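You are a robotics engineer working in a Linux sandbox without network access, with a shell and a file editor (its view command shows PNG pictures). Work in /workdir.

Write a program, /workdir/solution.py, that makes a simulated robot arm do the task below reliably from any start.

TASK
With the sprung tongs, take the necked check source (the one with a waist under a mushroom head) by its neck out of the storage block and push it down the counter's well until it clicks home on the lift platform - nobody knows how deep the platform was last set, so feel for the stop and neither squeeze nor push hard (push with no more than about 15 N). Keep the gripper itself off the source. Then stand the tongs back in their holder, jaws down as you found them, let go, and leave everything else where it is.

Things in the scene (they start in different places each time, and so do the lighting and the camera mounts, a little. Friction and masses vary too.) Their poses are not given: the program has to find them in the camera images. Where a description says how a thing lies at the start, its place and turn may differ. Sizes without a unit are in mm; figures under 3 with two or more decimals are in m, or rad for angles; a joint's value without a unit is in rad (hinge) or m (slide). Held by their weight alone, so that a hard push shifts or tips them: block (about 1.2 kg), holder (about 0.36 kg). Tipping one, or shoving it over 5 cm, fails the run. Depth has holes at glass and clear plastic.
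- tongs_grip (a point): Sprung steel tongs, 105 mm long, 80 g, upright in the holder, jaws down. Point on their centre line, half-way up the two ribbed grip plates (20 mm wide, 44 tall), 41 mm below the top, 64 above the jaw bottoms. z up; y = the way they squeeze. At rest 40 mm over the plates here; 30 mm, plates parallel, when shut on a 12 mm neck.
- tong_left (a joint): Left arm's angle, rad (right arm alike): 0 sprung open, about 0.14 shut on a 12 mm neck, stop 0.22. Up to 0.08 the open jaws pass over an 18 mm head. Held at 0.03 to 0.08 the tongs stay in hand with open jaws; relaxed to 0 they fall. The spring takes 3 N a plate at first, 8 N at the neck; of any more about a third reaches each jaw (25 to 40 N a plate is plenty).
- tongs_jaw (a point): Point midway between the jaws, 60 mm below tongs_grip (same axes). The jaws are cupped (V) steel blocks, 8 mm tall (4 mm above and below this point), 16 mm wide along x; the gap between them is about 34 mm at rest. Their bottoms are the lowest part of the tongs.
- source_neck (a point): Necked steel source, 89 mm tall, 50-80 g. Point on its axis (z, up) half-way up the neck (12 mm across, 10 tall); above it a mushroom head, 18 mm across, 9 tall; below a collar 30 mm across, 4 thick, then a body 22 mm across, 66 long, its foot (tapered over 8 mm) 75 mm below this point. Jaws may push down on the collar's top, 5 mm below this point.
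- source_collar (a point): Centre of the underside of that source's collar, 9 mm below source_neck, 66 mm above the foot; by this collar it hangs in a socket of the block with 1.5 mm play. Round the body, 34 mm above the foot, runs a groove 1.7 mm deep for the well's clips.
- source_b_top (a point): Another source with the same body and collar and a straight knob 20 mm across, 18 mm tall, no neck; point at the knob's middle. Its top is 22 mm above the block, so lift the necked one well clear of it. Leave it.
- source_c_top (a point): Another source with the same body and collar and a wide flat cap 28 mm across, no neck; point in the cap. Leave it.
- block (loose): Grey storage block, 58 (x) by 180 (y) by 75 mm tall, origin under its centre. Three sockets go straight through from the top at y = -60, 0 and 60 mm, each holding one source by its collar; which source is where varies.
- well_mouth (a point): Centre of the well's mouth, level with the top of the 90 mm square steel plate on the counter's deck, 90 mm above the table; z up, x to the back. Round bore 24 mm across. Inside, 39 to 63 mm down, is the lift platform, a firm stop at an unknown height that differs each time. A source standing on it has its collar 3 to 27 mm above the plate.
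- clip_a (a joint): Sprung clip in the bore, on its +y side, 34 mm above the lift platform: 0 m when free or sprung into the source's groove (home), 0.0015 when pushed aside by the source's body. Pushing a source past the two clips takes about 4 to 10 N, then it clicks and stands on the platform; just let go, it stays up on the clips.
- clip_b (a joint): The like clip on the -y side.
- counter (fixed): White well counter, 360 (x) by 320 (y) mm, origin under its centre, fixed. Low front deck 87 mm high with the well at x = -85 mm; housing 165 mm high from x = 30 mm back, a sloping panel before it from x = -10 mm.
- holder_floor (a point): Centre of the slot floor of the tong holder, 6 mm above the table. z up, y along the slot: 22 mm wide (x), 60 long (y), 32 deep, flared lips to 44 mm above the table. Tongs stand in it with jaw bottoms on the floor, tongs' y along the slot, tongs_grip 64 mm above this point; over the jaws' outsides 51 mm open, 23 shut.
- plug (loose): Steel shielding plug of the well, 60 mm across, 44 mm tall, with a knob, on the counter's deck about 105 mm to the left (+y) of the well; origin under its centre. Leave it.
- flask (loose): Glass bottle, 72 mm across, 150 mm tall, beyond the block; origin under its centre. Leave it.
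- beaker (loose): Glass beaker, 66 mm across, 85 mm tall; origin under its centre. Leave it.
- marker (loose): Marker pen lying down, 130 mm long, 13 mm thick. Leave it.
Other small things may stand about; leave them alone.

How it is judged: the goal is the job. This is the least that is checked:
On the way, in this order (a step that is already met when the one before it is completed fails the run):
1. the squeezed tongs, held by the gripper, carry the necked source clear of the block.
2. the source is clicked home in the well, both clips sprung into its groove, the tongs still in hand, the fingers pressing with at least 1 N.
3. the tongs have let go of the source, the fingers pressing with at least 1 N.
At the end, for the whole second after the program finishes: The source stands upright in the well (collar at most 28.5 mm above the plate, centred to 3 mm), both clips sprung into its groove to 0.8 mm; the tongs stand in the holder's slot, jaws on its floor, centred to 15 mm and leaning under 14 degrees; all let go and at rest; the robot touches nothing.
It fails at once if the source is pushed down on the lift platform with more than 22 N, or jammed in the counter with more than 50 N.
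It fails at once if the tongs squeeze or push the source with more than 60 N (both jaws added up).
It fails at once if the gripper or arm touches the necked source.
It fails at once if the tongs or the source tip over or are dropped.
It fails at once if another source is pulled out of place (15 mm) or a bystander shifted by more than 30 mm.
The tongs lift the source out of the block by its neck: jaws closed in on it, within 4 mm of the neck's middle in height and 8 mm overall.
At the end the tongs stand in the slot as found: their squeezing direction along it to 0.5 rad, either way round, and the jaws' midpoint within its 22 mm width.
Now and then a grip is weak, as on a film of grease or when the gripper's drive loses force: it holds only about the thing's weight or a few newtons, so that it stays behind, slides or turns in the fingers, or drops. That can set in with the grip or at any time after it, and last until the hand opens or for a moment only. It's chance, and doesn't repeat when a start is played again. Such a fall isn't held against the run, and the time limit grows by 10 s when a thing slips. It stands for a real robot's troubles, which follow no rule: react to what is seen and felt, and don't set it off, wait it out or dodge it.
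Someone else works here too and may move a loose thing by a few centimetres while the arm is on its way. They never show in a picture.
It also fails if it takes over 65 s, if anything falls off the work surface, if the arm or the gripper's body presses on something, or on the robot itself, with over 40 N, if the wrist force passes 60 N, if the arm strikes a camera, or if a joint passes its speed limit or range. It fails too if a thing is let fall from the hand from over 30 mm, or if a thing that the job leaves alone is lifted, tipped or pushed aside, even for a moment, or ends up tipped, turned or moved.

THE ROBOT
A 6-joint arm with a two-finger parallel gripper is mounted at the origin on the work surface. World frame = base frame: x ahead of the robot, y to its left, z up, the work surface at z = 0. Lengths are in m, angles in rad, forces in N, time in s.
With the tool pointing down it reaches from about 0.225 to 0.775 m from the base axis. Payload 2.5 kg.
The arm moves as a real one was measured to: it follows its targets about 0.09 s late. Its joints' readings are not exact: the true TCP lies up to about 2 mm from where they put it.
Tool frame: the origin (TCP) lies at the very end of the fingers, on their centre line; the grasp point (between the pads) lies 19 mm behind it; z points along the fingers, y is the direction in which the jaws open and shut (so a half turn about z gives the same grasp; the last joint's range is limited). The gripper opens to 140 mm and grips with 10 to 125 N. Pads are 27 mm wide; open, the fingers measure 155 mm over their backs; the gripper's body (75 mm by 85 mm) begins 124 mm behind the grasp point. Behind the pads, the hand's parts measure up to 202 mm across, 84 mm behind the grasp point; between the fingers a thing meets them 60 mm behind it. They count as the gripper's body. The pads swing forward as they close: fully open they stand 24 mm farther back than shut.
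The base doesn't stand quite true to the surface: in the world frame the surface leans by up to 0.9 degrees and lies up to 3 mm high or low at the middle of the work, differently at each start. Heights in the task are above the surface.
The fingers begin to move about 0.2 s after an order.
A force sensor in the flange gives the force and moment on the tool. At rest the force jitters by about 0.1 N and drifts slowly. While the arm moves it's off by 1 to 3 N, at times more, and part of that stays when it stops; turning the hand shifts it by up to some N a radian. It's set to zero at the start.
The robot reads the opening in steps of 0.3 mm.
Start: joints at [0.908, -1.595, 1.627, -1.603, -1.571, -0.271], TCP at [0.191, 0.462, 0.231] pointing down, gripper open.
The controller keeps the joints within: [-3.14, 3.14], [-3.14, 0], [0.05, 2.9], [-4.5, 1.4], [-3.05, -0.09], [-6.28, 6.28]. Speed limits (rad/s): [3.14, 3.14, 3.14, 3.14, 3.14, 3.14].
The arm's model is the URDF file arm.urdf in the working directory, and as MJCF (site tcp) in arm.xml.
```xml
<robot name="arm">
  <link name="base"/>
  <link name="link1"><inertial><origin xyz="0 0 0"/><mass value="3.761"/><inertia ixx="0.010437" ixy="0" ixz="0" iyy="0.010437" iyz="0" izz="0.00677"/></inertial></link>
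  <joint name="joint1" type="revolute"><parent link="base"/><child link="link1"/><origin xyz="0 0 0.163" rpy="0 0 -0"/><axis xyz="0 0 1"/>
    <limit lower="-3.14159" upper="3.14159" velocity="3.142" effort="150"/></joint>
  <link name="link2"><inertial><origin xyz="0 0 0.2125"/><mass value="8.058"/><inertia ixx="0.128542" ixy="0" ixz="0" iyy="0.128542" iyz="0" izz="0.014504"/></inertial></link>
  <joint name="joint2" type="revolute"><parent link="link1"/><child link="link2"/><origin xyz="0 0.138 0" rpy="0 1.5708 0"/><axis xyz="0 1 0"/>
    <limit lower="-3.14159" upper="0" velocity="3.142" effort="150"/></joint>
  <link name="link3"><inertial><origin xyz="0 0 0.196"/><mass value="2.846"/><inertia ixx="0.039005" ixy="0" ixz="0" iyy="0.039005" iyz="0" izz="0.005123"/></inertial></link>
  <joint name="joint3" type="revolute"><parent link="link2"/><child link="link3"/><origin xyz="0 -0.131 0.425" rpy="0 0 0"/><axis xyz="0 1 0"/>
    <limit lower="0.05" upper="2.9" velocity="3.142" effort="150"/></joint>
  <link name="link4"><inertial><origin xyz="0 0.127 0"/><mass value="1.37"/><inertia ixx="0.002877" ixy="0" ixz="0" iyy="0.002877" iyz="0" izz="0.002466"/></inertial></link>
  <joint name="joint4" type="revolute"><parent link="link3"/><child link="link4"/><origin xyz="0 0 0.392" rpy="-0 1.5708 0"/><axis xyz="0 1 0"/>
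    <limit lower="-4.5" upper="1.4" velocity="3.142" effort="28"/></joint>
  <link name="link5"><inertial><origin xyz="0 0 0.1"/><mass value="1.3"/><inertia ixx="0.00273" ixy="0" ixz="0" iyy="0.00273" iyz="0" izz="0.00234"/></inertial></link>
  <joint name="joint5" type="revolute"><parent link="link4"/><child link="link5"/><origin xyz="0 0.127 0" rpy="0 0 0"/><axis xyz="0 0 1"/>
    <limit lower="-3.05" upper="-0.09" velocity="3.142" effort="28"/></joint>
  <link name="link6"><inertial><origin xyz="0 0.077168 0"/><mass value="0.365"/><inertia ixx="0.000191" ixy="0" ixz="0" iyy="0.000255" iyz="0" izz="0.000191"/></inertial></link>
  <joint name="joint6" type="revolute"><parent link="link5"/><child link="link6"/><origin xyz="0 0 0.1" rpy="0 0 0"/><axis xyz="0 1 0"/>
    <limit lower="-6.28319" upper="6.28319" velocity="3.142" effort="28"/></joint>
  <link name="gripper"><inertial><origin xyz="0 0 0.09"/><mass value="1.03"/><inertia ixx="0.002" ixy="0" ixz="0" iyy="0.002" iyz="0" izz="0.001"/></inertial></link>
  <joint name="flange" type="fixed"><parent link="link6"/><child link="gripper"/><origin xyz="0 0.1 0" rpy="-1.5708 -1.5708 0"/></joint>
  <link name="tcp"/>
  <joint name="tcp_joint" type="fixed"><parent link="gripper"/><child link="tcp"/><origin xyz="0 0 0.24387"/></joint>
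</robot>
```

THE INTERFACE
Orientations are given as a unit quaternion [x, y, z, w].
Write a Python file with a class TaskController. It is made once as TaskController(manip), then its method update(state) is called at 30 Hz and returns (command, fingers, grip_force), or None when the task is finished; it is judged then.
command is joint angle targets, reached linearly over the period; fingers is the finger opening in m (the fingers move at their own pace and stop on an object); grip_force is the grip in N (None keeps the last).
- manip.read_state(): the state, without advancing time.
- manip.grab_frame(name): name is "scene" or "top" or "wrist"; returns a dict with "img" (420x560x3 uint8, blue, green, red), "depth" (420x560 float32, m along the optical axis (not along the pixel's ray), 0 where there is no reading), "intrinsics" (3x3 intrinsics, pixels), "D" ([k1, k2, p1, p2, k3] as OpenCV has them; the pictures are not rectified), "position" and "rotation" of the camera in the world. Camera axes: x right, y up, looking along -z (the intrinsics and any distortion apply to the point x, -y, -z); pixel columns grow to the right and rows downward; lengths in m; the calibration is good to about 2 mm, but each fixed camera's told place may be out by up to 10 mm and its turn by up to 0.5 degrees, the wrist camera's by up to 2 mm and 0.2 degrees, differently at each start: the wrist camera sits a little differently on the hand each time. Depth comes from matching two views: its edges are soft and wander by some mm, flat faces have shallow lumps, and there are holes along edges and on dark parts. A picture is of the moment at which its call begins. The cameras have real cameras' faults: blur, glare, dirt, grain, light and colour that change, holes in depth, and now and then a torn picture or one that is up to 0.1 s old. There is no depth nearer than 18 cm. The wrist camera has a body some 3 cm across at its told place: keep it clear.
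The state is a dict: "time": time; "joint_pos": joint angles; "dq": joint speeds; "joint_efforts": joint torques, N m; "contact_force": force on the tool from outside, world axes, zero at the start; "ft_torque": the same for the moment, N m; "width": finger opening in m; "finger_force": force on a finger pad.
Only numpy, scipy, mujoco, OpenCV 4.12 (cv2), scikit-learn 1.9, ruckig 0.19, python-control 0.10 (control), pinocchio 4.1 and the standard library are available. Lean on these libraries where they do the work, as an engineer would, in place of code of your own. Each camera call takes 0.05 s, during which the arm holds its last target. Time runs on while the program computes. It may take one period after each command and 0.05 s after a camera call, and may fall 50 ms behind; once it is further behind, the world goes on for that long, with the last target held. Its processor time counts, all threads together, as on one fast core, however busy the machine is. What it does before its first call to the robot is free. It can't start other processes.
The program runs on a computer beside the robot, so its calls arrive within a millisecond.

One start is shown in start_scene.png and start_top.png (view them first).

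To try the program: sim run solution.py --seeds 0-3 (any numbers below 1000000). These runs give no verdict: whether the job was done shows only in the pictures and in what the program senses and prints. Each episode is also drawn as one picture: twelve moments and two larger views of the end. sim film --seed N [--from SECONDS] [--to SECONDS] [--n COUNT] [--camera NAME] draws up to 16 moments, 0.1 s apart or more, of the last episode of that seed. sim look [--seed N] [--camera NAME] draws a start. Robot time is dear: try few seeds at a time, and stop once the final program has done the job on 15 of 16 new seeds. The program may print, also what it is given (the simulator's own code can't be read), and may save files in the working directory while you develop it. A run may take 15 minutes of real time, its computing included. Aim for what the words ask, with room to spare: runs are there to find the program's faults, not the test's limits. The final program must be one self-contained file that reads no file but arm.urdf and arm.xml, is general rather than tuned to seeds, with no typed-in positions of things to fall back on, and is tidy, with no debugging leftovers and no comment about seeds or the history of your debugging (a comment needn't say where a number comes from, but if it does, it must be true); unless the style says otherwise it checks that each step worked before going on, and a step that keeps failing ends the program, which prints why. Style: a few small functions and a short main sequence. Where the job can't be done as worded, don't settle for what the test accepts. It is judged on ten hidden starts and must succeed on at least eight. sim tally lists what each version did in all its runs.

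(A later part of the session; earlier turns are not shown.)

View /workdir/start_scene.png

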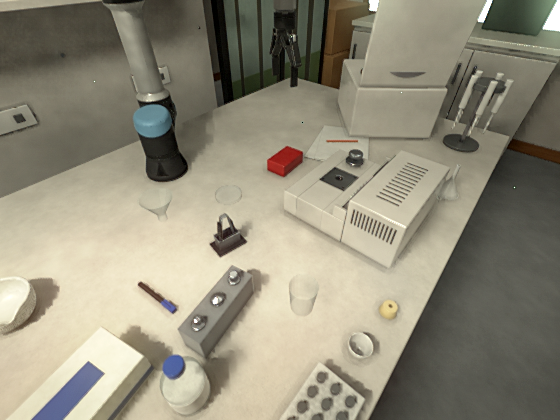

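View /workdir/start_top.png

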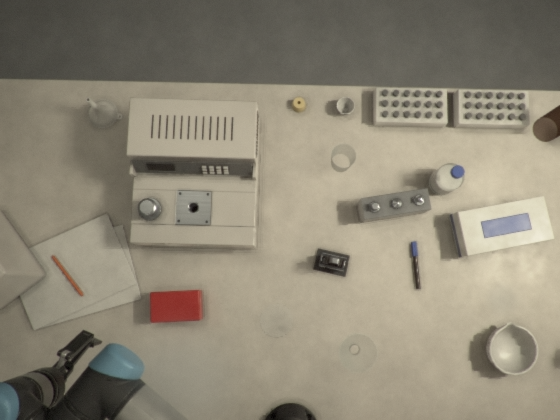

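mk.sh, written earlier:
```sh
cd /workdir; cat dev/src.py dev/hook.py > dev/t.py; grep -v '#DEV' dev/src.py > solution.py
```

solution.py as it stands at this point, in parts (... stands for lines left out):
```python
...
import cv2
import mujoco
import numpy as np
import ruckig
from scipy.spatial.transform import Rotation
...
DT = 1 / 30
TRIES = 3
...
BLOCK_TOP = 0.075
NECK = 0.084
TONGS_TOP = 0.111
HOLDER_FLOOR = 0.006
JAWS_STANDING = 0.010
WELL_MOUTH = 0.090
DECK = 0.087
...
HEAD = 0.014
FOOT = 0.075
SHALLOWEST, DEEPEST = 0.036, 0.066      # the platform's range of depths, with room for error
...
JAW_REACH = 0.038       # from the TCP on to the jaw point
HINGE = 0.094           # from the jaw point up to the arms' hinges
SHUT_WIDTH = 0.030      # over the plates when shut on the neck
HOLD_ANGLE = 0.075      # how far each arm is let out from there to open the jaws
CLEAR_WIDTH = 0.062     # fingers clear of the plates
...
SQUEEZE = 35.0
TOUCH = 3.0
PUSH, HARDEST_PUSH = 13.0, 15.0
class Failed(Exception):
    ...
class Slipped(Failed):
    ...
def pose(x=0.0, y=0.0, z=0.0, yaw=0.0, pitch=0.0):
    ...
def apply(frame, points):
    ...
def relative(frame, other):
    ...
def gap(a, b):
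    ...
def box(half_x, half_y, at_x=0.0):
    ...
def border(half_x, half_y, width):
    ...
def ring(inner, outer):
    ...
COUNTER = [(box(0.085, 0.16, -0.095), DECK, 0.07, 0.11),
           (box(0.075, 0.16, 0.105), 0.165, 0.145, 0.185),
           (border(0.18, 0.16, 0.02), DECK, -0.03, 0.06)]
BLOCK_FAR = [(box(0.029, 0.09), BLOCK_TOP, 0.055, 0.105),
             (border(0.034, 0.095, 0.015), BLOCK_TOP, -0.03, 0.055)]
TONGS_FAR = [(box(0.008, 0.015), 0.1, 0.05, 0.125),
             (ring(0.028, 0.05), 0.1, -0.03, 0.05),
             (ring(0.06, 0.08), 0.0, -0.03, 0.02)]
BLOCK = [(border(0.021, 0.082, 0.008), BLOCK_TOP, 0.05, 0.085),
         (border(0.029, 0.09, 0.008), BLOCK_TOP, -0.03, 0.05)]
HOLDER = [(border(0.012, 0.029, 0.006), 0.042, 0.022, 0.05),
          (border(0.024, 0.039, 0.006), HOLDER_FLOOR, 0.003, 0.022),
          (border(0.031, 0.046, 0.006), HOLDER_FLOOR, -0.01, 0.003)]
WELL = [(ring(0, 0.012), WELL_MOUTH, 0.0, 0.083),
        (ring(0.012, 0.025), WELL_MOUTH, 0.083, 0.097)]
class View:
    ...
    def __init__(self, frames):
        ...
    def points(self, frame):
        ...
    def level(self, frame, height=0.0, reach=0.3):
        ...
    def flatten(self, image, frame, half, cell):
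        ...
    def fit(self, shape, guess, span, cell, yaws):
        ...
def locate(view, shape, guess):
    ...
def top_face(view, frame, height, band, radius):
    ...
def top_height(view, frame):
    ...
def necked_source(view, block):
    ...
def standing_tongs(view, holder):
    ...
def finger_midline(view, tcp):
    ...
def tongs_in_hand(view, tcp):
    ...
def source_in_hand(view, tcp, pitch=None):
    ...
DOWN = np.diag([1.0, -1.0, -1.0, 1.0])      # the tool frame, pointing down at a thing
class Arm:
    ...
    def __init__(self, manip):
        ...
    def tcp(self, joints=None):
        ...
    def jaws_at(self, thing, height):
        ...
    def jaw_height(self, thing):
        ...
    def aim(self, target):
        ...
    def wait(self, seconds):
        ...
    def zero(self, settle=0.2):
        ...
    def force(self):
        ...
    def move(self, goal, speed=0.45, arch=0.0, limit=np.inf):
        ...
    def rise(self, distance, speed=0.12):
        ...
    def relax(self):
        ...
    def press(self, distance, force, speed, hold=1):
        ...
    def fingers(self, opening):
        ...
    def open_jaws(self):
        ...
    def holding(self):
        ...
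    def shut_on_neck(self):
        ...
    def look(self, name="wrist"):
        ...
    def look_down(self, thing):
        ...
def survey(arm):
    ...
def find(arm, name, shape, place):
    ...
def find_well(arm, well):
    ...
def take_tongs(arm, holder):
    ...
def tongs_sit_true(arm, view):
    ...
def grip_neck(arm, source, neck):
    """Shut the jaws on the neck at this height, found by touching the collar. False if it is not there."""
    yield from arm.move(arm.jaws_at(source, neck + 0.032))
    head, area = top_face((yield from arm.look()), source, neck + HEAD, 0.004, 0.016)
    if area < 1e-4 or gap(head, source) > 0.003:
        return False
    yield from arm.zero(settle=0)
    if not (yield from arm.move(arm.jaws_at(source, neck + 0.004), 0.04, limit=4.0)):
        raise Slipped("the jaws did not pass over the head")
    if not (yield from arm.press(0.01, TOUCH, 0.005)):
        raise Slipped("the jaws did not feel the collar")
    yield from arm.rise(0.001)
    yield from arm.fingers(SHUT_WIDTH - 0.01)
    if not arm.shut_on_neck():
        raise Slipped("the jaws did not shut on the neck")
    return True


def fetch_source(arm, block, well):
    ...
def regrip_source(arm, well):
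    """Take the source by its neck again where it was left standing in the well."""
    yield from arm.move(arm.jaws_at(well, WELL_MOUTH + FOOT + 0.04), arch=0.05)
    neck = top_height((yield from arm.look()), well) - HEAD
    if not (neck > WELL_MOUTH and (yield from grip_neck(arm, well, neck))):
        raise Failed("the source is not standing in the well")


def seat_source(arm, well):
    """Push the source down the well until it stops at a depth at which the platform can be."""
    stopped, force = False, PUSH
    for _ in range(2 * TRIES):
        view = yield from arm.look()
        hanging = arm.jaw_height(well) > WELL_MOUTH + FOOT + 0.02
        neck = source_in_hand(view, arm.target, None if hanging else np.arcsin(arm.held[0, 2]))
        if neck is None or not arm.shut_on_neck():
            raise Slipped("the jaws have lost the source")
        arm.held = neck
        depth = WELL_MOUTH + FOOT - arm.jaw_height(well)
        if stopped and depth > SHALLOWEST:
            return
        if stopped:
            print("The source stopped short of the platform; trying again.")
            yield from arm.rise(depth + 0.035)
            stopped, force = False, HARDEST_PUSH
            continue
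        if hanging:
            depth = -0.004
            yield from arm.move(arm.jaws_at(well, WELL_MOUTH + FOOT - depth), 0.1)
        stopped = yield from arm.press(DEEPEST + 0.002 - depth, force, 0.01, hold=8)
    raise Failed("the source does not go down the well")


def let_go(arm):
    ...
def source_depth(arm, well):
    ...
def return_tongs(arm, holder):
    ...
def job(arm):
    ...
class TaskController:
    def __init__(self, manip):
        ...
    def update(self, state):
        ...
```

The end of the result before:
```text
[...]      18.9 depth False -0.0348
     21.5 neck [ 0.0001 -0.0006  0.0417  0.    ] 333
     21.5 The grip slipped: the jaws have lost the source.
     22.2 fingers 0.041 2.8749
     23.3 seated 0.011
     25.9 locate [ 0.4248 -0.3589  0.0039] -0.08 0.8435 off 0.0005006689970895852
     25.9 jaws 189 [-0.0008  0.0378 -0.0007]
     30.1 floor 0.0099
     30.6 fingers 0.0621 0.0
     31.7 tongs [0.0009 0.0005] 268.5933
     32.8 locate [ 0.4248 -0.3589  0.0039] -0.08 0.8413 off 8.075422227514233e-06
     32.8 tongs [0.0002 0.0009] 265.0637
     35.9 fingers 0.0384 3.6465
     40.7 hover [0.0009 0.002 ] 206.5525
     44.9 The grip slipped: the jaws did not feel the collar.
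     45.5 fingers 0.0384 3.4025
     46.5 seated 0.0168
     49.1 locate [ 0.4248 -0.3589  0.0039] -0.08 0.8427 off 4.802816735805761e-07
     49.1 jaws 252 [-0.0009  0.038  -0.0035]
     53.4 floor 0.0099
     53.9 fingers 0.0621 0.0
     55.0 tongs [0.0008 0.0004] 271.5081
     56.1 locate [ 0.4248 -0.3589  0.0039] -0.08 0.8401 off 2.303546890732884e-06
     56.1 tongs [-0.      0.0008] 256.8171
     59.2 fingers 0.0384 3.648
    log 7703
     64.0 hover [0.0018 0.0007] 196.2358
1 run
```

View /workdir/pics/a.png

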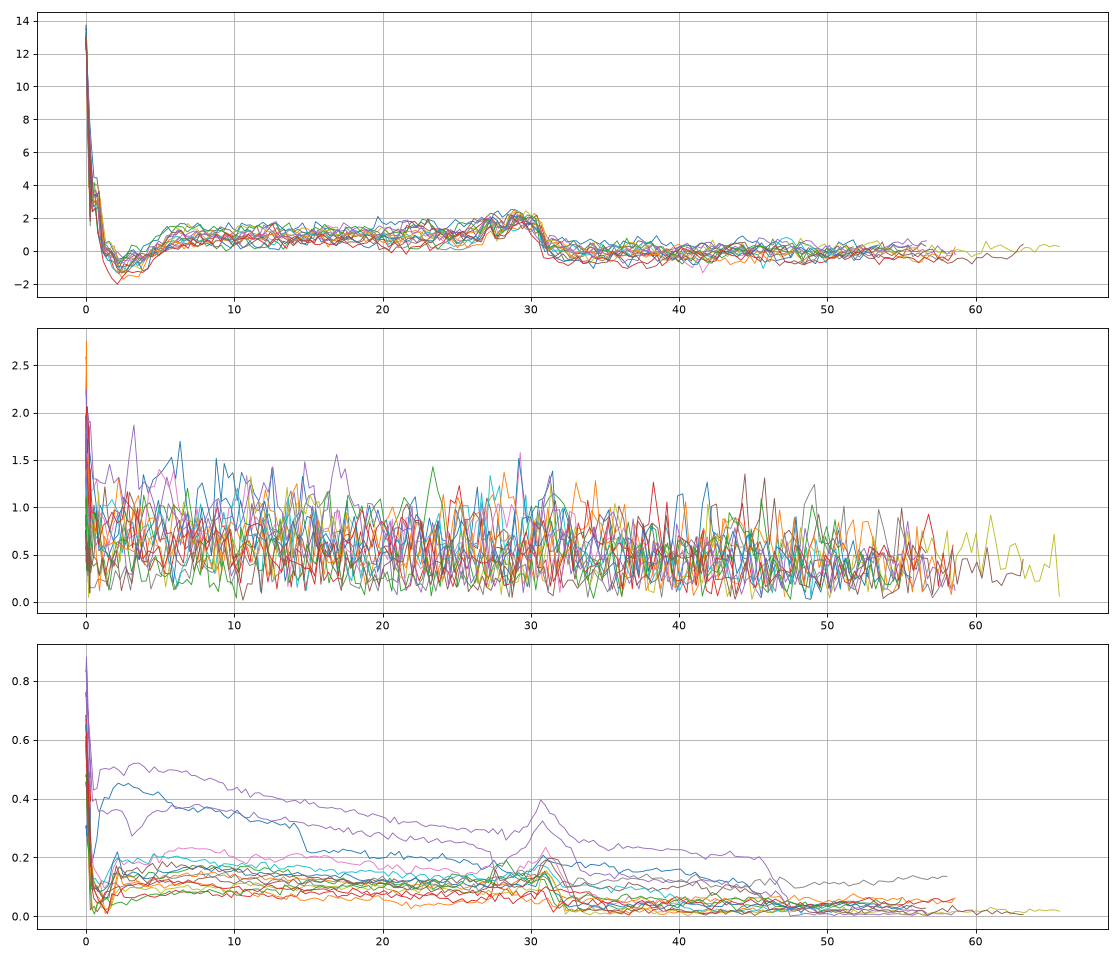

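```bash
cd /workdir; python - <<'E'
s=open('dev/src.py').read()
def rep(a,b):
    global s
    assert s.count(a)==1,a
    s=s.replace(a,b)
rep('''    if not (yield from arm.press(0.01, TOUCH, 0.005)):
        raise Slipped("the jaws did not feel the collar")
''','''    yield from arm.press(0.008, TOUCH, 0.005)
''')
rep('''    neck = top_height((yield from arm.look()), well) - HEAD
    if not (neck > WELL_MOUTH and (yield from grip_neck(arm, well, neck))):
        raise Failed("the source is not standing in the well")
''','''    view = yield from arm.look()
    top = top_height(view, well)
    if not top > WELL_MOUTH + HEAD:
        raise Failed("the source is not standing in the well")
    head, _ = top_face(view, well, top, 0.004, 0.018)
    if not (yield from grip_neck(arm, head, top - HEAD)):
        raise Failed("the source is not where it was just seen")
    yield from arm.move(arm.jaws_at(well, arm.jaw_height(well)), 0.02)
''')
rep("yield from arm.move(arm.jaws_at(well, WELL_MOUTH + FOOT + 0.04), arch=0.05)","yield from arm.move(arm.jaws_at(well, WELL_MOUTH + FOOT + 0.03), arch=0.06)")
open('dev/src.py','w').write(s)
E
sh dev/mk.sh; m=C;(cat dev/t.py; echo "MODE='$m'"; cat dev/inj.py) > dev/t$m.py; sim run dev/tC.py --seeds 25 | grep -vE 'head |survey|drawn|mount' | cut -c1-130; cat solution.py
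```

```text
seed 25: ran (33.12 s, 0.21 s of it while the program computed)
  peaks (forces smoothed over 0.04 s; joint_speed as a share of its limit): {'wrist_N': 2.88, 'joint_speed': 0.31}
  printed:
      2.2 locate [ 0.576   0.2551 -0.0011] -0.05 0.9402 off 0.0164
      4.7 locate [ 0.4243 -0.3588  0.0039] -0.07 0.8478 off 0.0116
      4.7 tongs [ 0.0002 -0.0004] 269.7551
      7.8 fingers 0.0384 3.6692
     10.6 locate [ 0.5093 -0.1848  0.002 ] -0.1 0.9418 off 0.013
     10.6 jaws 250 [-0.0009  0.0379 -0.0008]
     11.9 hover [ 0.0007 -0.0009] 212.8196
     14.4 collar -0.0003978366946525841
     15.1 fingers 0.0292 36.3321
     16.6 neck [-0.0002  0.0005  0.0384  0.    ] 55
     18.8 neck [-0.0003 -0.      0.0385  0.    ] 59
     18.8 depth False -0.0347
     21.4 neck [0.0076 0.0014 0.0425 0.    ] 521
     21.4 The grip slipped: the jaws have lost the source.
     22.1 fingers 0.041 2.8741
     23.2 seated 0.0684
     25.8 locate [ 0.4248 -0.3589  0.0039] -0.08 0.8401 off 0.0005007530048204116
     25.8 jaws 198 [-0.0007  0.0383  0.0025]
     30.1 floor 0.01
     30.6 fingers 0.0621 0.0
     31.7 tongs [0.0008 0.0004] 268.2896
     31.7 Stopped: the source has fallen out of the tongs
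    log 7703
1 run
"""Carry the necked check source from the storage block to the counter's well with sprung tongs.

Poses are 4x4 matrices in the world frame; lengths are in m, forces in N. The pose of a thing has
its origin on the work surface, under the thing's centre, and z along the surface's normal.
"""
import cv2
import mujoco
import numpy as np
import ruckig
from scipy.spatial.transform import Rotation

cv2.setNumThreads(1)

DT = 1 / 30
TRIES = 3

# Heights above the work surface
BLOCK_TOP = 0.075
NECK = 0.084
TONGS_TOP = 0.111
HOLDER_FLOOR = 0.006
JAWS_STANDING = 0.010
WELL_MOUTH = 0.090
DECK = 0.087

# The source: its top above the neck and its foot below it
HEAD = 0.014
FOOT = 0.075
SHALLOWEST, DEEPEST = 0.036, 0.066      # the platform's range of depths, with room for error

# The tongs in the hand
JAW_REACH = 0.038       # from the TCP on to the jaw point
HINGE = 0.094           # from the jaw point up to the arms' hinges
SHUT_WIDTH = 0.030      # over the plates when shut on the neck
HOLD_ANGLE = 0.075      # how far each arm is let out from there to open the jaws
CLEAR_WIDTH = 0.062     # fingers clear of the plates

# Forces
SQUEEZE = 35.0
TOUCH = 3.0
PUSH, HARDEST_PUSH = 13.0, 15.0


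class Failed(Exception):
    """A step did not work, and the job cannot go on."""


class Slipped(Failed):
    """The tongs sit badly in the hand or have lost the source: they need a fresh grip."""


# ---------------------------------------------------------------- geometry

def pose(x=0.0, y=0.0, z=0.0, yaw=0.0, pitch=0.0):
    frame = np.eye(4)
    frame[:3, :3] = Rotation.from_euler("ZY", [yaw, pitch]).as_matrix()
    frame[:3, 3] = x, y, z
    return frame


def apply(frame, points):
    return points @ frame[:3, :3].T + frame[:3, 3]


def relative(frame, other):
    return np.linalg.inv(frame) @ other


def gap(a, b):
    return np.linalg.norm(a[:3, 3] - b[:3, 3])


def box(half_x, half_y, at_x=0.0):
    return lambda x, y: (abs(x - at_x) < half_x) & (abs(y) < half_y)


def border(half_x, half_y, width):
    return lambda x, y: box(half_x + width, half_y + width)(x, y) & ~box(half_x, half_y)(x, y)


def ring(inner, outer):
    return lambda x, y: (np.hypot(x, y) >= inner) & (np.hypot(x, y) < outer)


# A shape is a list of (region, height at which it is drawn, lowest and highest height seen in it).
COUNTER = [(box(0.085, 0.16, -0.095), DECK, 0.07, 0.11),
           (box(0.075, 0.16, 0.105), 0.165, 0.145, 0.185),
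           (border(0.18, 0.16, 0.02), DECK, -0.03, 0.06)]
BLOCK_FAR = [(box(0.029, 0.09), BLOCK_TOP, 0.055, 0.105),
             (border(0.034, 0.095, 0.015), BLOCK_TOP, -0.03, 0.055)]
TONGS_FAR = [(box(0.008, 0.015), 0.1, 0.05, 0.125),
             (ring(0.028, 0.05), 0.1, -0.03, 0.05),
             (ring(0.06, 0.08), 0.0, -0.03, 0.02)]
BLOCK = [(border(0.021, 0.082, 0.008), BLOCK_TOP, 0.05, 0.085),
         (border(0.029, 0.09, 0.008), BLOCK_TOP, -0.03, 0.05)]
HOLDER = [(border(0.012, 0.029, 0.006), 0.042, 0.022, 0.05),
          (border(0.024, 0.039, 0.006), HOLDER_FLOOR, 0.003, 0.022),
          (border(0.031, 0.046, 0.006), HOLDER_FLOOR, -0.01, 0.003)]
WELL = [(ring(0, 0.012), WELL_MOUTH, 0.0, 0.083),
        (ring(0.012, 0.025), WELL_MOUTH, 0.083, 0.097)]


# ---------------------------------------------------------------- seeing

class View:
    """The undistorted median of three depth pictures from a camera at rest."""

    def __init__(self, frames):
        first = frames[0]
        self.K = first["intrinsics"]
        rows, cols = first["depth"].shape
        maps = cv2.initUndistortRectifyMap(self.K, first["D"], None, self.K, (cols, rows), cv2.CV_32FC1)
        a, b, c = (np.where(f["depth"] > 0, f["depth"], np.nan) for f in frames)
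        depth = np.fmax(np.fmin(a, b), np.fmin(np.fmax(a, b), c))
        depth = cv2.remap(depth, *maps, cv2.INTER_NEAREST, borderValue=np.nan)
        v, u = np.indices((rows, cols), np.float32)
        self.cloud = np.dstack([u * depth, v * depth, depth]) @ np.linalg.inv(self.K).T.astype(np.float32)
        self.camera = np.eye(4)
        self.camera[:3, :3] = Rotation.from_quat(first["rotation"]).as_matrix() * [1, -1, -1]
        self.camera[:3, 3] = first["position"]

    def points(self, frame):
        """Each pixel's point in the frame, NaN where there is no depth."""
        return apply(relative(frame, self.camera).astype(np.float32), self.cloud)

    def level(self, frame, height=0.0, reach=0.3):
        """The frame, shifted and tilted to agree with the level face seen at this height round it."""
        p = apply(relative(frame, self.camera), self.cloud[::4, ::4].reshape(-1, 3)) - [0, 0, height]
        p = p[(abs(p[:, 2]) < 0.025) & (np.hypot(p[:, 0], p[:, 1]) < reach)]
        if len(p) < 100:
            raise Failed("no level surface in view")
        terms = np.c_[p[:, :2], np.ones(len(p))]
        plane = np.array([0, 0, np.median(p[:, 2])])
        for band in (0.012, 0.006, 0.003, 0.002):
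            near = abs(terms @ plane - p[:, 2]) < band
            plane = np.linalg.lstsq(terms[near], p[near, 2], rcond=None)[0]
        tilt = pose(z=plane[2])
        tilt[:3, :3] = Rotation.from_rotvec([plane[1], -plane[0], 0]).as_matrix()
        return frame @ tilt

    def flatten(self, image, frame, half, cell):
        """The image laid on the frame's xy plane: rows along x, `half` cells each way from the origin."""
        grid = [[0, cell, -half[0] * cell], [cell, 0, -half[1] * cell], [0, 0, 1]]
        warp = self.K @ relative(self.camera, frame)[:3, [0, 1, 3]] @ grid
        size = (2 * half[1] + 1, 2 * half[0] + 1)
        return cv2.warpPerspective(image, warp, size, flags=cv2.INTER_LINEAR | cv2.WARP_INVERSE_MAP)

    def fit(self, shape, guess, span, cell, yaws):
        """Best pose for a shape within `span` of the guess, and a score from -1 to 1.

        A pixel votes for a part of the shape if its height suits, against if not; holes abstain."""
        h = self.points(guess)[..., 2]
        n = int(0.2 / cell)
        x, y = np.mgrid[-n:n + 1, -n:n + 1] * cell
        masks = np.array([region(x, y) for region, *_ in shape])
        half = n - np.argwhere(masks.any(axis=0)).min(axis=0)
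        masks = masks[:, n - half[0]:n + half[0] + 1, n - half[1]:n + half[1] + 1]
        layers = [(z, np.float32(mask / mask.sum()),
                   np.float32((h > low) & (h < high)) - np.float32((h <= low) | (h >= high)))
                  for mask, (_, z, low, high) in zip(masks, shape)]
        steps = int(span / cell)
        found, best = guess, -np.inf
        for yaw in yaws:
            score = np.mean([
                cv2.matchTemplate(self.flatten(votes, guess @ pose(z=z, yaw=yaw), half + steps, cell),
                                  kernel, cv2.TM_CCORR) for z, kernel, votes in layers], axis=0)
            if score.max() > best:
                shift = (np.array(np.unravel_index(score.argmax(), score.shape)) - steps) * cell
                found, best = guess @ pose(yaw=yaw) @ pose(*shift), score.max()
        return found, best


def locate(view, shape, guess):
    """Pose of a shape near the guess in a wrist view, or None if it is not there."""
    rough, fine = ([0], [0]) if shape is WELL else (np.linspace(-1.5, 1.5, 31), np.linspace(-0.06, 0.06, 13))
    found, _ = view.fit(shape, view.level(guess, DECK if shape is WELL else 0.0), 0.09, 0.002, rough)
    found, score = view.fit(shape, found, 0.004, 0.0005, fine)
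    return found if score > 0.45 else None


def top_face(view, frame, height, band, radius):
    """The frame moved under the centre of a face at this height near its z axis, and the face's area."""
    cell = 0.0005
    half = round(radius / cell)
    h = view.points(frame)[..., 2]
    h = np.where(np.isnan(h), cv2.medianBlur(np.nan_to_num(h), 3), h)
    face = view.flatten(np.float32(abs(h - height) < band), frame @ pose(z=height), (half, half), cell)
    x, y = np.mgrid[-half:half + 1, -half:half + 1] * cell
    face *= np.hypot(x, y) < radius
    total = max(face.sum(), 1e-6)
    return frame @ pose((face * x).sum() / total, (face * y).sum() / total), total * cell ** 2


def top_height(view, frame):
    """Height of what stands on the frame's z axis, NaN if nothing is seen there."""
    p = view.points(frame)
    heights = p[np.hypot(p[..., 0], p[..., 1]) < 0.005, 2]
    return np.median(heights) if len(heights) > 10 else np.nan


def necked_source(view, block):
    """Pose of the necked source: of the two tall ones, it has the higher and narrower top."""
    tall = []
    for y in (-0.06, 0.0, 0.06):
        socket = block @ pose(y=y)
        head, area = top_face(view, socket, NECK + HEAD, 0.005, 0.016)
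        if area > 1e-4:
            tall.append((top_height(view, head) - np.sqrt(area / np.pi), (head + socket) / 2))
    if len(tall) != 2:
        raise Failed("the block does not show two tall sources")
    return max(tall, key=lambda source: source[0])[1]


def standing_tongs(view, holder):
    """Pose of the tongs in the holder, where they may lean on a wall; None if they are not there."""
    top, area = top_face(view, holder, TONGS_TOP, 0.008, 0.03)
    x, y, _ = relative(holder, top)[:3, 3]
    if area < 0.5e-4:
        return None
    return top if abs(x) < 0.005 else holder @ pose(y=y, pitch=np.arctan2(x, TONGS_TOP))


def finger_midline(view, tcp):
    """Where along the tool's y axis the camera sees the middle between the open pads."""
    x, y, z = np.moveaxis(view.points(tcp), -1, 0)
    pads = y[(abs(x) < 0.011) & (abs(y) < 0.04) & (z > -0.03) & (z < -0.008)]
    left, right = pads[pads > 0], pads[pads < 0]
    if min(len(left), len(right)) < 20:
        return 0.0
    return (np.median(left) + np.median(right)) / 2


def tongs_in_hand(view, tcp):
    """Pose of the open tongs' jaw point in the tool frame, or None if there are no jaws to be seen."""
    x, y, z = np.moveaxis(view.points(tcp), -1, 0)
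    tongs = (abs(x) < 0.04) & (abs(y) > 0.007) & (abs(y) < 0.0175)
    depths = np.sort(z[tongs & (z > 0.012) & (z < 0.075)])
    if len(depths) < 60:
        return None
    reach = depths[np.argmin(depths[40:] - depths[:-40]) + 20] + 0.001
    jaws, arms = x[tongs & (abs(z - reach) < 0.006)], x[tongs & (abs(z - reach + 0.05) < 0.008)]
    front = np.percentile(jaws, 95)
    pitch = np.arctan2(front - np.percentile(arms, 95) + 0.0035, 0.05) if len(arms) > 20 else 0.0
    return pose(front - 0.007, 0.0, reach, pitch=pitch)


def source_in_hand(view, tcp, pitch=None):
    """Pose of the held source's neck in the tool frame, or None if the jaws are empty.

    Unless it is given, the source's pitch is taken from the front of its body, hanging free."""
    x, y, z = np.moveaxis(view.points(tcp), -1, 0)
    midline = (abs(x) < 0.05) & (abs(y) < 0.005)
    depths = np.sort(z[midline & (z > -0.005) & (z < 0.06)])
    dense = np.flatnonzero(depths[80:] - depths[:-80] < 0.004)
    if not len(dense):
        return None
    top = depths[dense[0] + 70]
    head = relative(tcp, top_face(view, tcp, top, 0.005, 0.035)[0])[:2, 3] - [0.001, 0.0]
    body = x[midline & (abs(z - top - 0.062) < 0.016)]
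    if pitch is None:
        seen = len(body) > 15
        pitch = np.arctan2(np.median(body) - 0.01 - head[0], 0.062) if seen else np.arctan2(head[0], top + 0.02)
        pitch = pitch if abs(pitch) > 0.035 else 0.0
    return pose(*head, top, pitch=pitch) @ pose(z=HEAD)


# ---------------------------------------------------------------- moving

DOWN = np.diag([1.0, -1.0, -1.0, 1.0])      # the tool frame, pointing down at a thing


class Arm:
    """Moves, feels and looks. The motions are generators that yield once per control period."""

    def __init__(self, manip):
        self.manip = manip
        self.model = mujoco.MjModel.from_xml_path("arm.xml")
        self.data = mujoco.MjData(self.model)
        self.state = manip.read_state()
        self.joints = np.array(self.state["joint_pos"])
        self.target = self.tcp()
        self.opening = CLEAR_WIDTH
        self.mount = relative(self.target, View([manip.grab_frame("wrist")] * 3).camera)
        self.mount_error = 0.0              # of the wrist camera, along the tool's y axis
        self.tare = np.zeros(3)
        self.held = pose(z=JAW_REACH)       # the jaw point in the tool frame

    def tcp(self, joints=None):
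        self.data.qpos[:] = self.state["joint_pos"] if joints is None else joints
        mujoco.mj_kinematics(self.model, self.data)
        frame = pose(*self.data.site_xpos[0])
        frame[:3, :3] = self.data.site_xmat[0].reshape(3, 3)
        return frame

    def jaws_at(self, thing, height):
        """The tool pose that stands the tongs upright over a thing, the jaw point at this height."""
        return thing @ pose(z=height) @ DOWN @ np.linalg.inv(self.held)

    def jaw_height(self, thing):
        return relative(thing, self.tcp() @ self.held)[2, 3]

    def aim(self, target):
        """Set the joint targets for this tool pose."""
        joints, jacobian = self.joints.copy(), np.zeros((6, 6))
        for _ in range(10):
            now = self.tcp(joints)
            error = np.r_[target[:3, 3] - now[:3, 3],
                          Rotation.from_matrix(target[:3, :3] @ now[:3, :3].T).as_rotvec()]
            if abs(error).max() < 1e-6:
                break
            mujoco.mj_comPos(self.model, self.data)
            mujoco.mj_jacSite(self.model, self.data, jacobian[:3], jacobian[3:], 0)
            joints += np.linalg.solve(jacobian, error)
        if abs(error).max() > 1e-4 or abs(joints - self.joints).max() > 2.9 * DT:
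            raise Failed("the goal is out of the arm's reach")
        self.joints, self.target = joints, target

    def wait(self, seconds):
        for _ in range(round(seconds / DT)):
            yield

    def zero(self, settle=0.2):
        """Zero the force reading, once at rest."""
        yield from self.wait(settle)
        readings = []
        for _ in range(4):
            readings.append(self.state["contact_force"])
            yield
        self.tare = np.mean(readings, axis=0)

    def force(self):
        """Force on the tool since the last zeroing, in world axes."""
        return self.state["contact_force"] - self.tare

    def move(self, goal, speed=0.45, arch=0.0, limit=np.inf):
        """Go straight to the goal, rising by `arch` on the way. False if a force over `limit` stops it."""
        start = self.target
        shift = goal[:3, 3] - start[:3, 3]
        turn = Rotation.from_matrix(goal[:3, :3] @ start[:3, :3].T).as_rotvec()
        length = max(np.linalg.norm(shift) + arch, 0.25 * np.linalg.norm(turn), 1e-4)
        request, profile = ruckig.InputParameter(1), ruckig.Trajectory(1)
        request.current_position, request.target_position = [0.0], [length]
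        request.max_velocity, request.max_acceleration, request.max_jerk = [speed], [1.2], [8.0]
        ruckig.Ruckig(1).calculate(request, profile)
        for t in np.arange(DT, profile.duration + DT, DT):
            part = profile.at_time(min(t, profile.duration))[0][0] / length
            step = pose(*(start[:3, 3] + part * shift + [0, 0, arch * np.sin(np.pi * part)]))
            step[:3, :3] = Rotation.from_rotvec(part * turn).as_matrix() @ start[:3, :3]
            self.aim(step)
            yield
            if np.linalg.norm(self.force()) > limit:
                yield from self.relax()
                return False
        return True

    def rise(self, distance, speed=0.12):
        """Draw the tongs straight up along their own axis."""
        yield from self.move(pose(*-distance * (self.target @ self.held)[:3, 2]) @ self.target, speed)

    def relax(self):
        """Take the load off a contact by aiming at where the arm really is."""
        self.aim(self.tcp())
        yield

    def press(self, distance, force, speed, hold=1):
        """Feel down by up to `distance`, slowing as the push nears `force` and yielding sideways.

        True if the push stayed near `force` for `hold` periods, False if the distance ran out
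        or the fingers gave way."""
        yield from self.zero()
        down = (self.target @ self.held)[:3, 2]
        gone, pressed, width = 0.0, 0, self.state["width"]
        while gone < distance and pressed < hold and abs(self.state["width"] - width) < 0.002:
            push = -self.force() @ down
            side = self.force() + push * down
            give = 0.001 * np.sign(side) * np.clip(abs(side) - 1.0, 0, 4)
            rate = speed * np.clip(1 - push / force, -1, 1)
            self.aim(pose(*(rate * down + give) * DT) @ self.target)
            gone += rate * DT
            pressed = pressed + 1 if push > 0.88 * force else 0
            yield
        yield from self.relax()
        return pressed >= hold

    def fingers(self, opening):
        """Order an opening and wait until the fingers have stopped."""
        self.opening = opening
        yield from self.wait(0.3)
        widths = []
        while len(widths) < 5 or (np.ptp(widths[-5:]) > 0.0004 and len(widths) < 60):
            widths.append(self.state["width"])
            yield

    def open_jaws(self):
        """Hold the tongs against their spring, with the jaws open."""
        lever = min(HINGE - self.held[2, 3], 0.058)
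        yield from self.fingers(SHUT_WIDTH + 2 * lever * HOLD_ANGLE)

    def holding(self):
        return self.state["finger_force"] > 1.0 and self.state["width"] > 0.024

    def shut_on_neck(self):
        return abs(self.state["width"] - SHUT_WIDTH) < 0.002

    def look(self, name="wrist"):
        yield from self.wait(0.25)
        view = View([self.manip.grab_frame(name) for _ in range(3)])
        if name == "wrist":
            view.camera[:3, 3] -= self.target[:3, 1] * self.mount_error
        return view

    def look_down(self, thing):
        """Look with the wrist camera straight above a thing."""
        goal = thing @ pose(z=0.13 + max(self.held[2, 3], JAW_REACH)) @ DOWN @ pose(*-self.mount[:2, 3])
        yield from self.move(goal, arch=0.1 * gap(goal, self.target))
        return (yield from self.look())


# ---------------------------------------------------------------- the steps

def survey(arm):
    """Rough poses of the well, the block and the tongs' holder from the top camera."""
    view = yield from arm.look("top")
    table = view.level(pose(0.5), reach=0.5)
    counter, s1 = view.fit(COUNTER, table, 0.45, 0.01, np.linspace(-0.8, 0.8, 33))
    block, s2 = view.fit(BLOCK_FAR, table, 0.45, 0.007, np.linspace(-1.5, 1.5, 31))
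    holder, s3 = view.fit(TONGS_FAR, table, 0.4, 0.005, [0])
    return counter @ pose(-0.085), block, holder


def find(arm, name, shape, place):
    """Correct a thing's pose `place` from straight above it, and return that view."""
    for _ in range(TRIES + 1):
        view = yield from arm.look_down(place)
        found = locate(view, shape, place)
        if found is not None:
            centred = gap(found, place) < 0.025
            place[:] = found
            if centred:
                return view
    raise Failed(f"cannot find the {name}")


def find_well(arm, well):
    """Measure the well, and from the same view how far aside the wrist camera sits."""
    view = yield from find(arm, "well", WELL, well)
    arm.mount_error = finger_midline(view, arm.target)
    well[:3, 3] -= arm.target[:3, 1] * arm.mount_error


def take_tongs(arm, holder):
    """Grip the tongs by their plates, jaws open, and lift them out of the holder."""
    arm.held = pose(z=JAW_REACH)
    for _ in range(TRIES + 1):
        tongs = standing_tongs((yield from find(arm, "holder", HOLDER, holder)), holder)
        if tongs is None:
            raise Failed("the tongs are not standing in their holder")
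        yield from arm.move(arm.jaws_at(tongs, 0.1))
        top, area = top_face((yield from arm.look()), tongs, TONGS_TOP, 0.008, 0.025)
        if area < 0.5e-4 or gap(top, tongs) > 0.004:
            continue
        yield from arm.zero(settle=0)
        if (yield from arm.move(arm.jaws_at(tongs, JAWS_STANDING), 0.1, limit=6.0)):
            yield from arm.open_jaws()
            yield from arm.rise(0.025)
            yield from arm.wait(0.2)
            if arm.holding():
                yield from arm.rise(0.095, 0.15)
            if arm.holding():
                return
        print("The tongs stayed behind; trying again.")
        yield from arm.fingers(CLEAR_WIDTH)
        yield from arm.move(arm.jaws_at(tongs, 0.13), 0.2)
    raise Failed("cannot pick up the tongs")


def tongs_sit_true(arm, view):
    """Note where the empty tongs sit in the hand. False if they have slid or turned."""
    jaws = tongs_in_hand(view, arm.target)
    if not arm.holding():
        raise Failed("the tongs have fallen out of the hand")
    true = jaws is None or (abs(jaws[0, 3]) < 0.0035 and abs(jaws[2, 3] - JAW_REACH) < 0.004)
    arm.held = pose(z=JAW_REACH) if true else jaws
    return true


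def grip_neck(arm, source, neck):
    """Shut the jaws on the neck at this height, found by touching the collar. False if it is not there."""
    yield from arm.move(arm.jaws_at(source, neck + 0.032))
    head, area = top_face((yield from arm.look()), source, neck + HEAD, 0.004, 0.016)
    if area < 1e-4 or gap(head, source) > 0.003:
        return False
    yield from arm.zero(settle=0)
    if not (yield from arm.move(arm.jaws_at(source, neck + 0.004), 0.04, limit=4.0)):
        raise Slipped("the jaws did not pass over the head")
    yield from arm.press(0.008, TOUCH, 0.005)
    yield from arm.rise(0.001)
    yield from arm.fingers(SHUT_WIDTH - 0.01)
    if not arm.shut_on_neck():
        raise Slipped("the jaws did not shut on the neck")
    return True


def fetch_source(arm, block, well):
    """Lift the necked source out of the block and bring its foot over the well."""
    for _ in range(TRIES):
        view = yield from find(arm, "block", BLOCK, block)
        if not tongs_sit_true(arm, view):
            raise Slipped("the tongs have shifted in the fingers")
        if (yield from grip_neck(arm, necked_source(view, block), NECK)):
            break
    else:
        raise Failed("the source is never where it was just seen")
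    yield from arm.rise(0.12)
    neck = source_in_hand((yield from arm.look()), arm.target)
    if neck is None:
        raise Slipped("the source stayed behind in the block")
    arm.held = neck
    yield from arm.move(arm.jaws_at(well, WELL_MOUTH + FOOT + 0.035), arch=0.06)


def regrip_source(arm, well):
    """Take the source by its neck again where it was left standing in the well."""
    yield from arm.move(arm.jaws_at(well, WELL_MOUTH + FOOT + 0.03), arch=0.06)
    view = yield from arm.look()
    top = top_height(view, well)
    if not top > WELL_MOUTH + HEAD:
        raise Failed("the source is not standing in the well")
    head, _ = top_face(view, well, top, 0.004, 0.018)
    if not (yield from grip_neck(arm, head, top - HEAD)):
        raise Failed("the source is not where it was just seen")
    yield from arm.move(arm.jaws_at(well, arm.jaw_height(well)), 0.02)


def seat_source(arm, well):
    """Push the source down the well until it stops at a depth at which the platform can be."""
    stopped, force = False, PUSH
    for _ in range(2 * TRIES):
        view = yield from arm.look()
        hanging = arm.jaw_height(well) > WELL_MOUTH + FOOT + 0.02
        neck = source_in_hand(view, arm.target, None if hanging else np.arcsin(arm.held[0, 2]))
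        if neck is None or not arm.shut_on_neck():
            raise Slipped("the jaws have lost the source")
        arm.held = neck
        depth = WELL_MOUTH + FOOT - arm.jaw_height(well)
        if stopped and depth > SHALLOWEST:
            return
        if stopped:
            print("The source stopped short of the platform; trying again.")
            yield from arm.rise(depth + 0.035)
            stopped, force = False, HARDEST_PUSH
            continue
        if hanging:
            depth = -0.004
            yield from arm.move(arm.jaws_at(well, WELL_MOUTH + FOOT - depth), 0.1)
        stopped = yield from arm.press(DEEPEST + 0.002 - depth, force, 0.01, hold=8)
    raise Failed("the source does not go down the well")


def let_go(arm):
    """Open the jaws and draw them off the source."""
    yield from arm.rise(0.0005)
    yield from arm.open_jaws()
    yield from arm.rise(0.045, 0.08)


def source_depth(arm, well):
    """How deep the source's foot stands in the well, left to itself; None if it is not in the well."""
    depth = WELL_MOUTH + FOOT + HEAD - top_height((yield from arm.look()), well)
    return depth if depth < DEEPEST else None


def return_tongs(arm, holder):
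    """Stand the tongs in their holder, let go and check that they stand."""
    for _ in range(TRIES):
        tongs_sit_true(arm, (yield from find(arm, "holder", HOLDER, holder)))
        yield from arm.move(arm.jaws_at(holder, 0.125))
        yield from arm.move(arm.jaws_at(holder, 0.06))
        yield from arm.zero()
        near = JAWS_STANDING + 0.005 + max(JAW_REACH - arm.held[2, 3], 0.0)
        if (yield from arm.move(arm.jaws_at(holder, near), 0.05, limit=4.5)):
            yield from arm.press(0.014, TOUCH, 0.006)
        if arm.jaw_height(holder) < JAWS_STANDING + 0.018:
            break
        yield from arm.move(arm.jaws_at(holder, 0.13), 0.2)
    else:
        raise Failed("the tongs do not go into their holder")
    yield from arm.fingers(CLEAR_WIDTH)
    yield from arm.rise(0.1, 0.2)
    if standing_tongs((yield from arm.look()), holder) is None:
        raise Failed("the tongs are not standing in their holder")


def job(arm):
    well, block, holder = yield from survey(arm)
    yield from find_well(arm, well)
    fetched = False
    for _ in range(TRIES):
        yield from take_tongs(arm, holder)
        try:
            yield from regrip_source(arm, well) if fetched else fetch_source(arm, block, well)
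            fetched = True
            yield from seat_source(arm, well)
            seated = True
        except Slipped as reason:
            print(f"The grip slipped: {reason}.")
            seated = False
        yield from let_go(arm)
        depth = (yield from source_depth(arm, well)) if fetched else None
        yield from return_tongs(arm, holder)
        if fetched and depth is None:
            raise Failed("the source has fallen out of the tongs")
        if seated and depth > SHALLOWEST:
            print(f"Done: the source is home, {1000 * depth:.0f} mm down, and the tongs are back.")
            return
    raise Failed("the grip keeps slipping")


class TaskController:
    def __init__(self, manip):
        self.arm = Arm(manip)
        self.job = job(self.arm)

    def update(self, state):
        self.arm.state = state
        try:
            next(self.job)
        except StopIteration:
            return None
        except Failed as reason:
            print(f"Stopped: {reason}")
            return None
        return self.arm.joints, self.arm.opening, SQUEEZE
```

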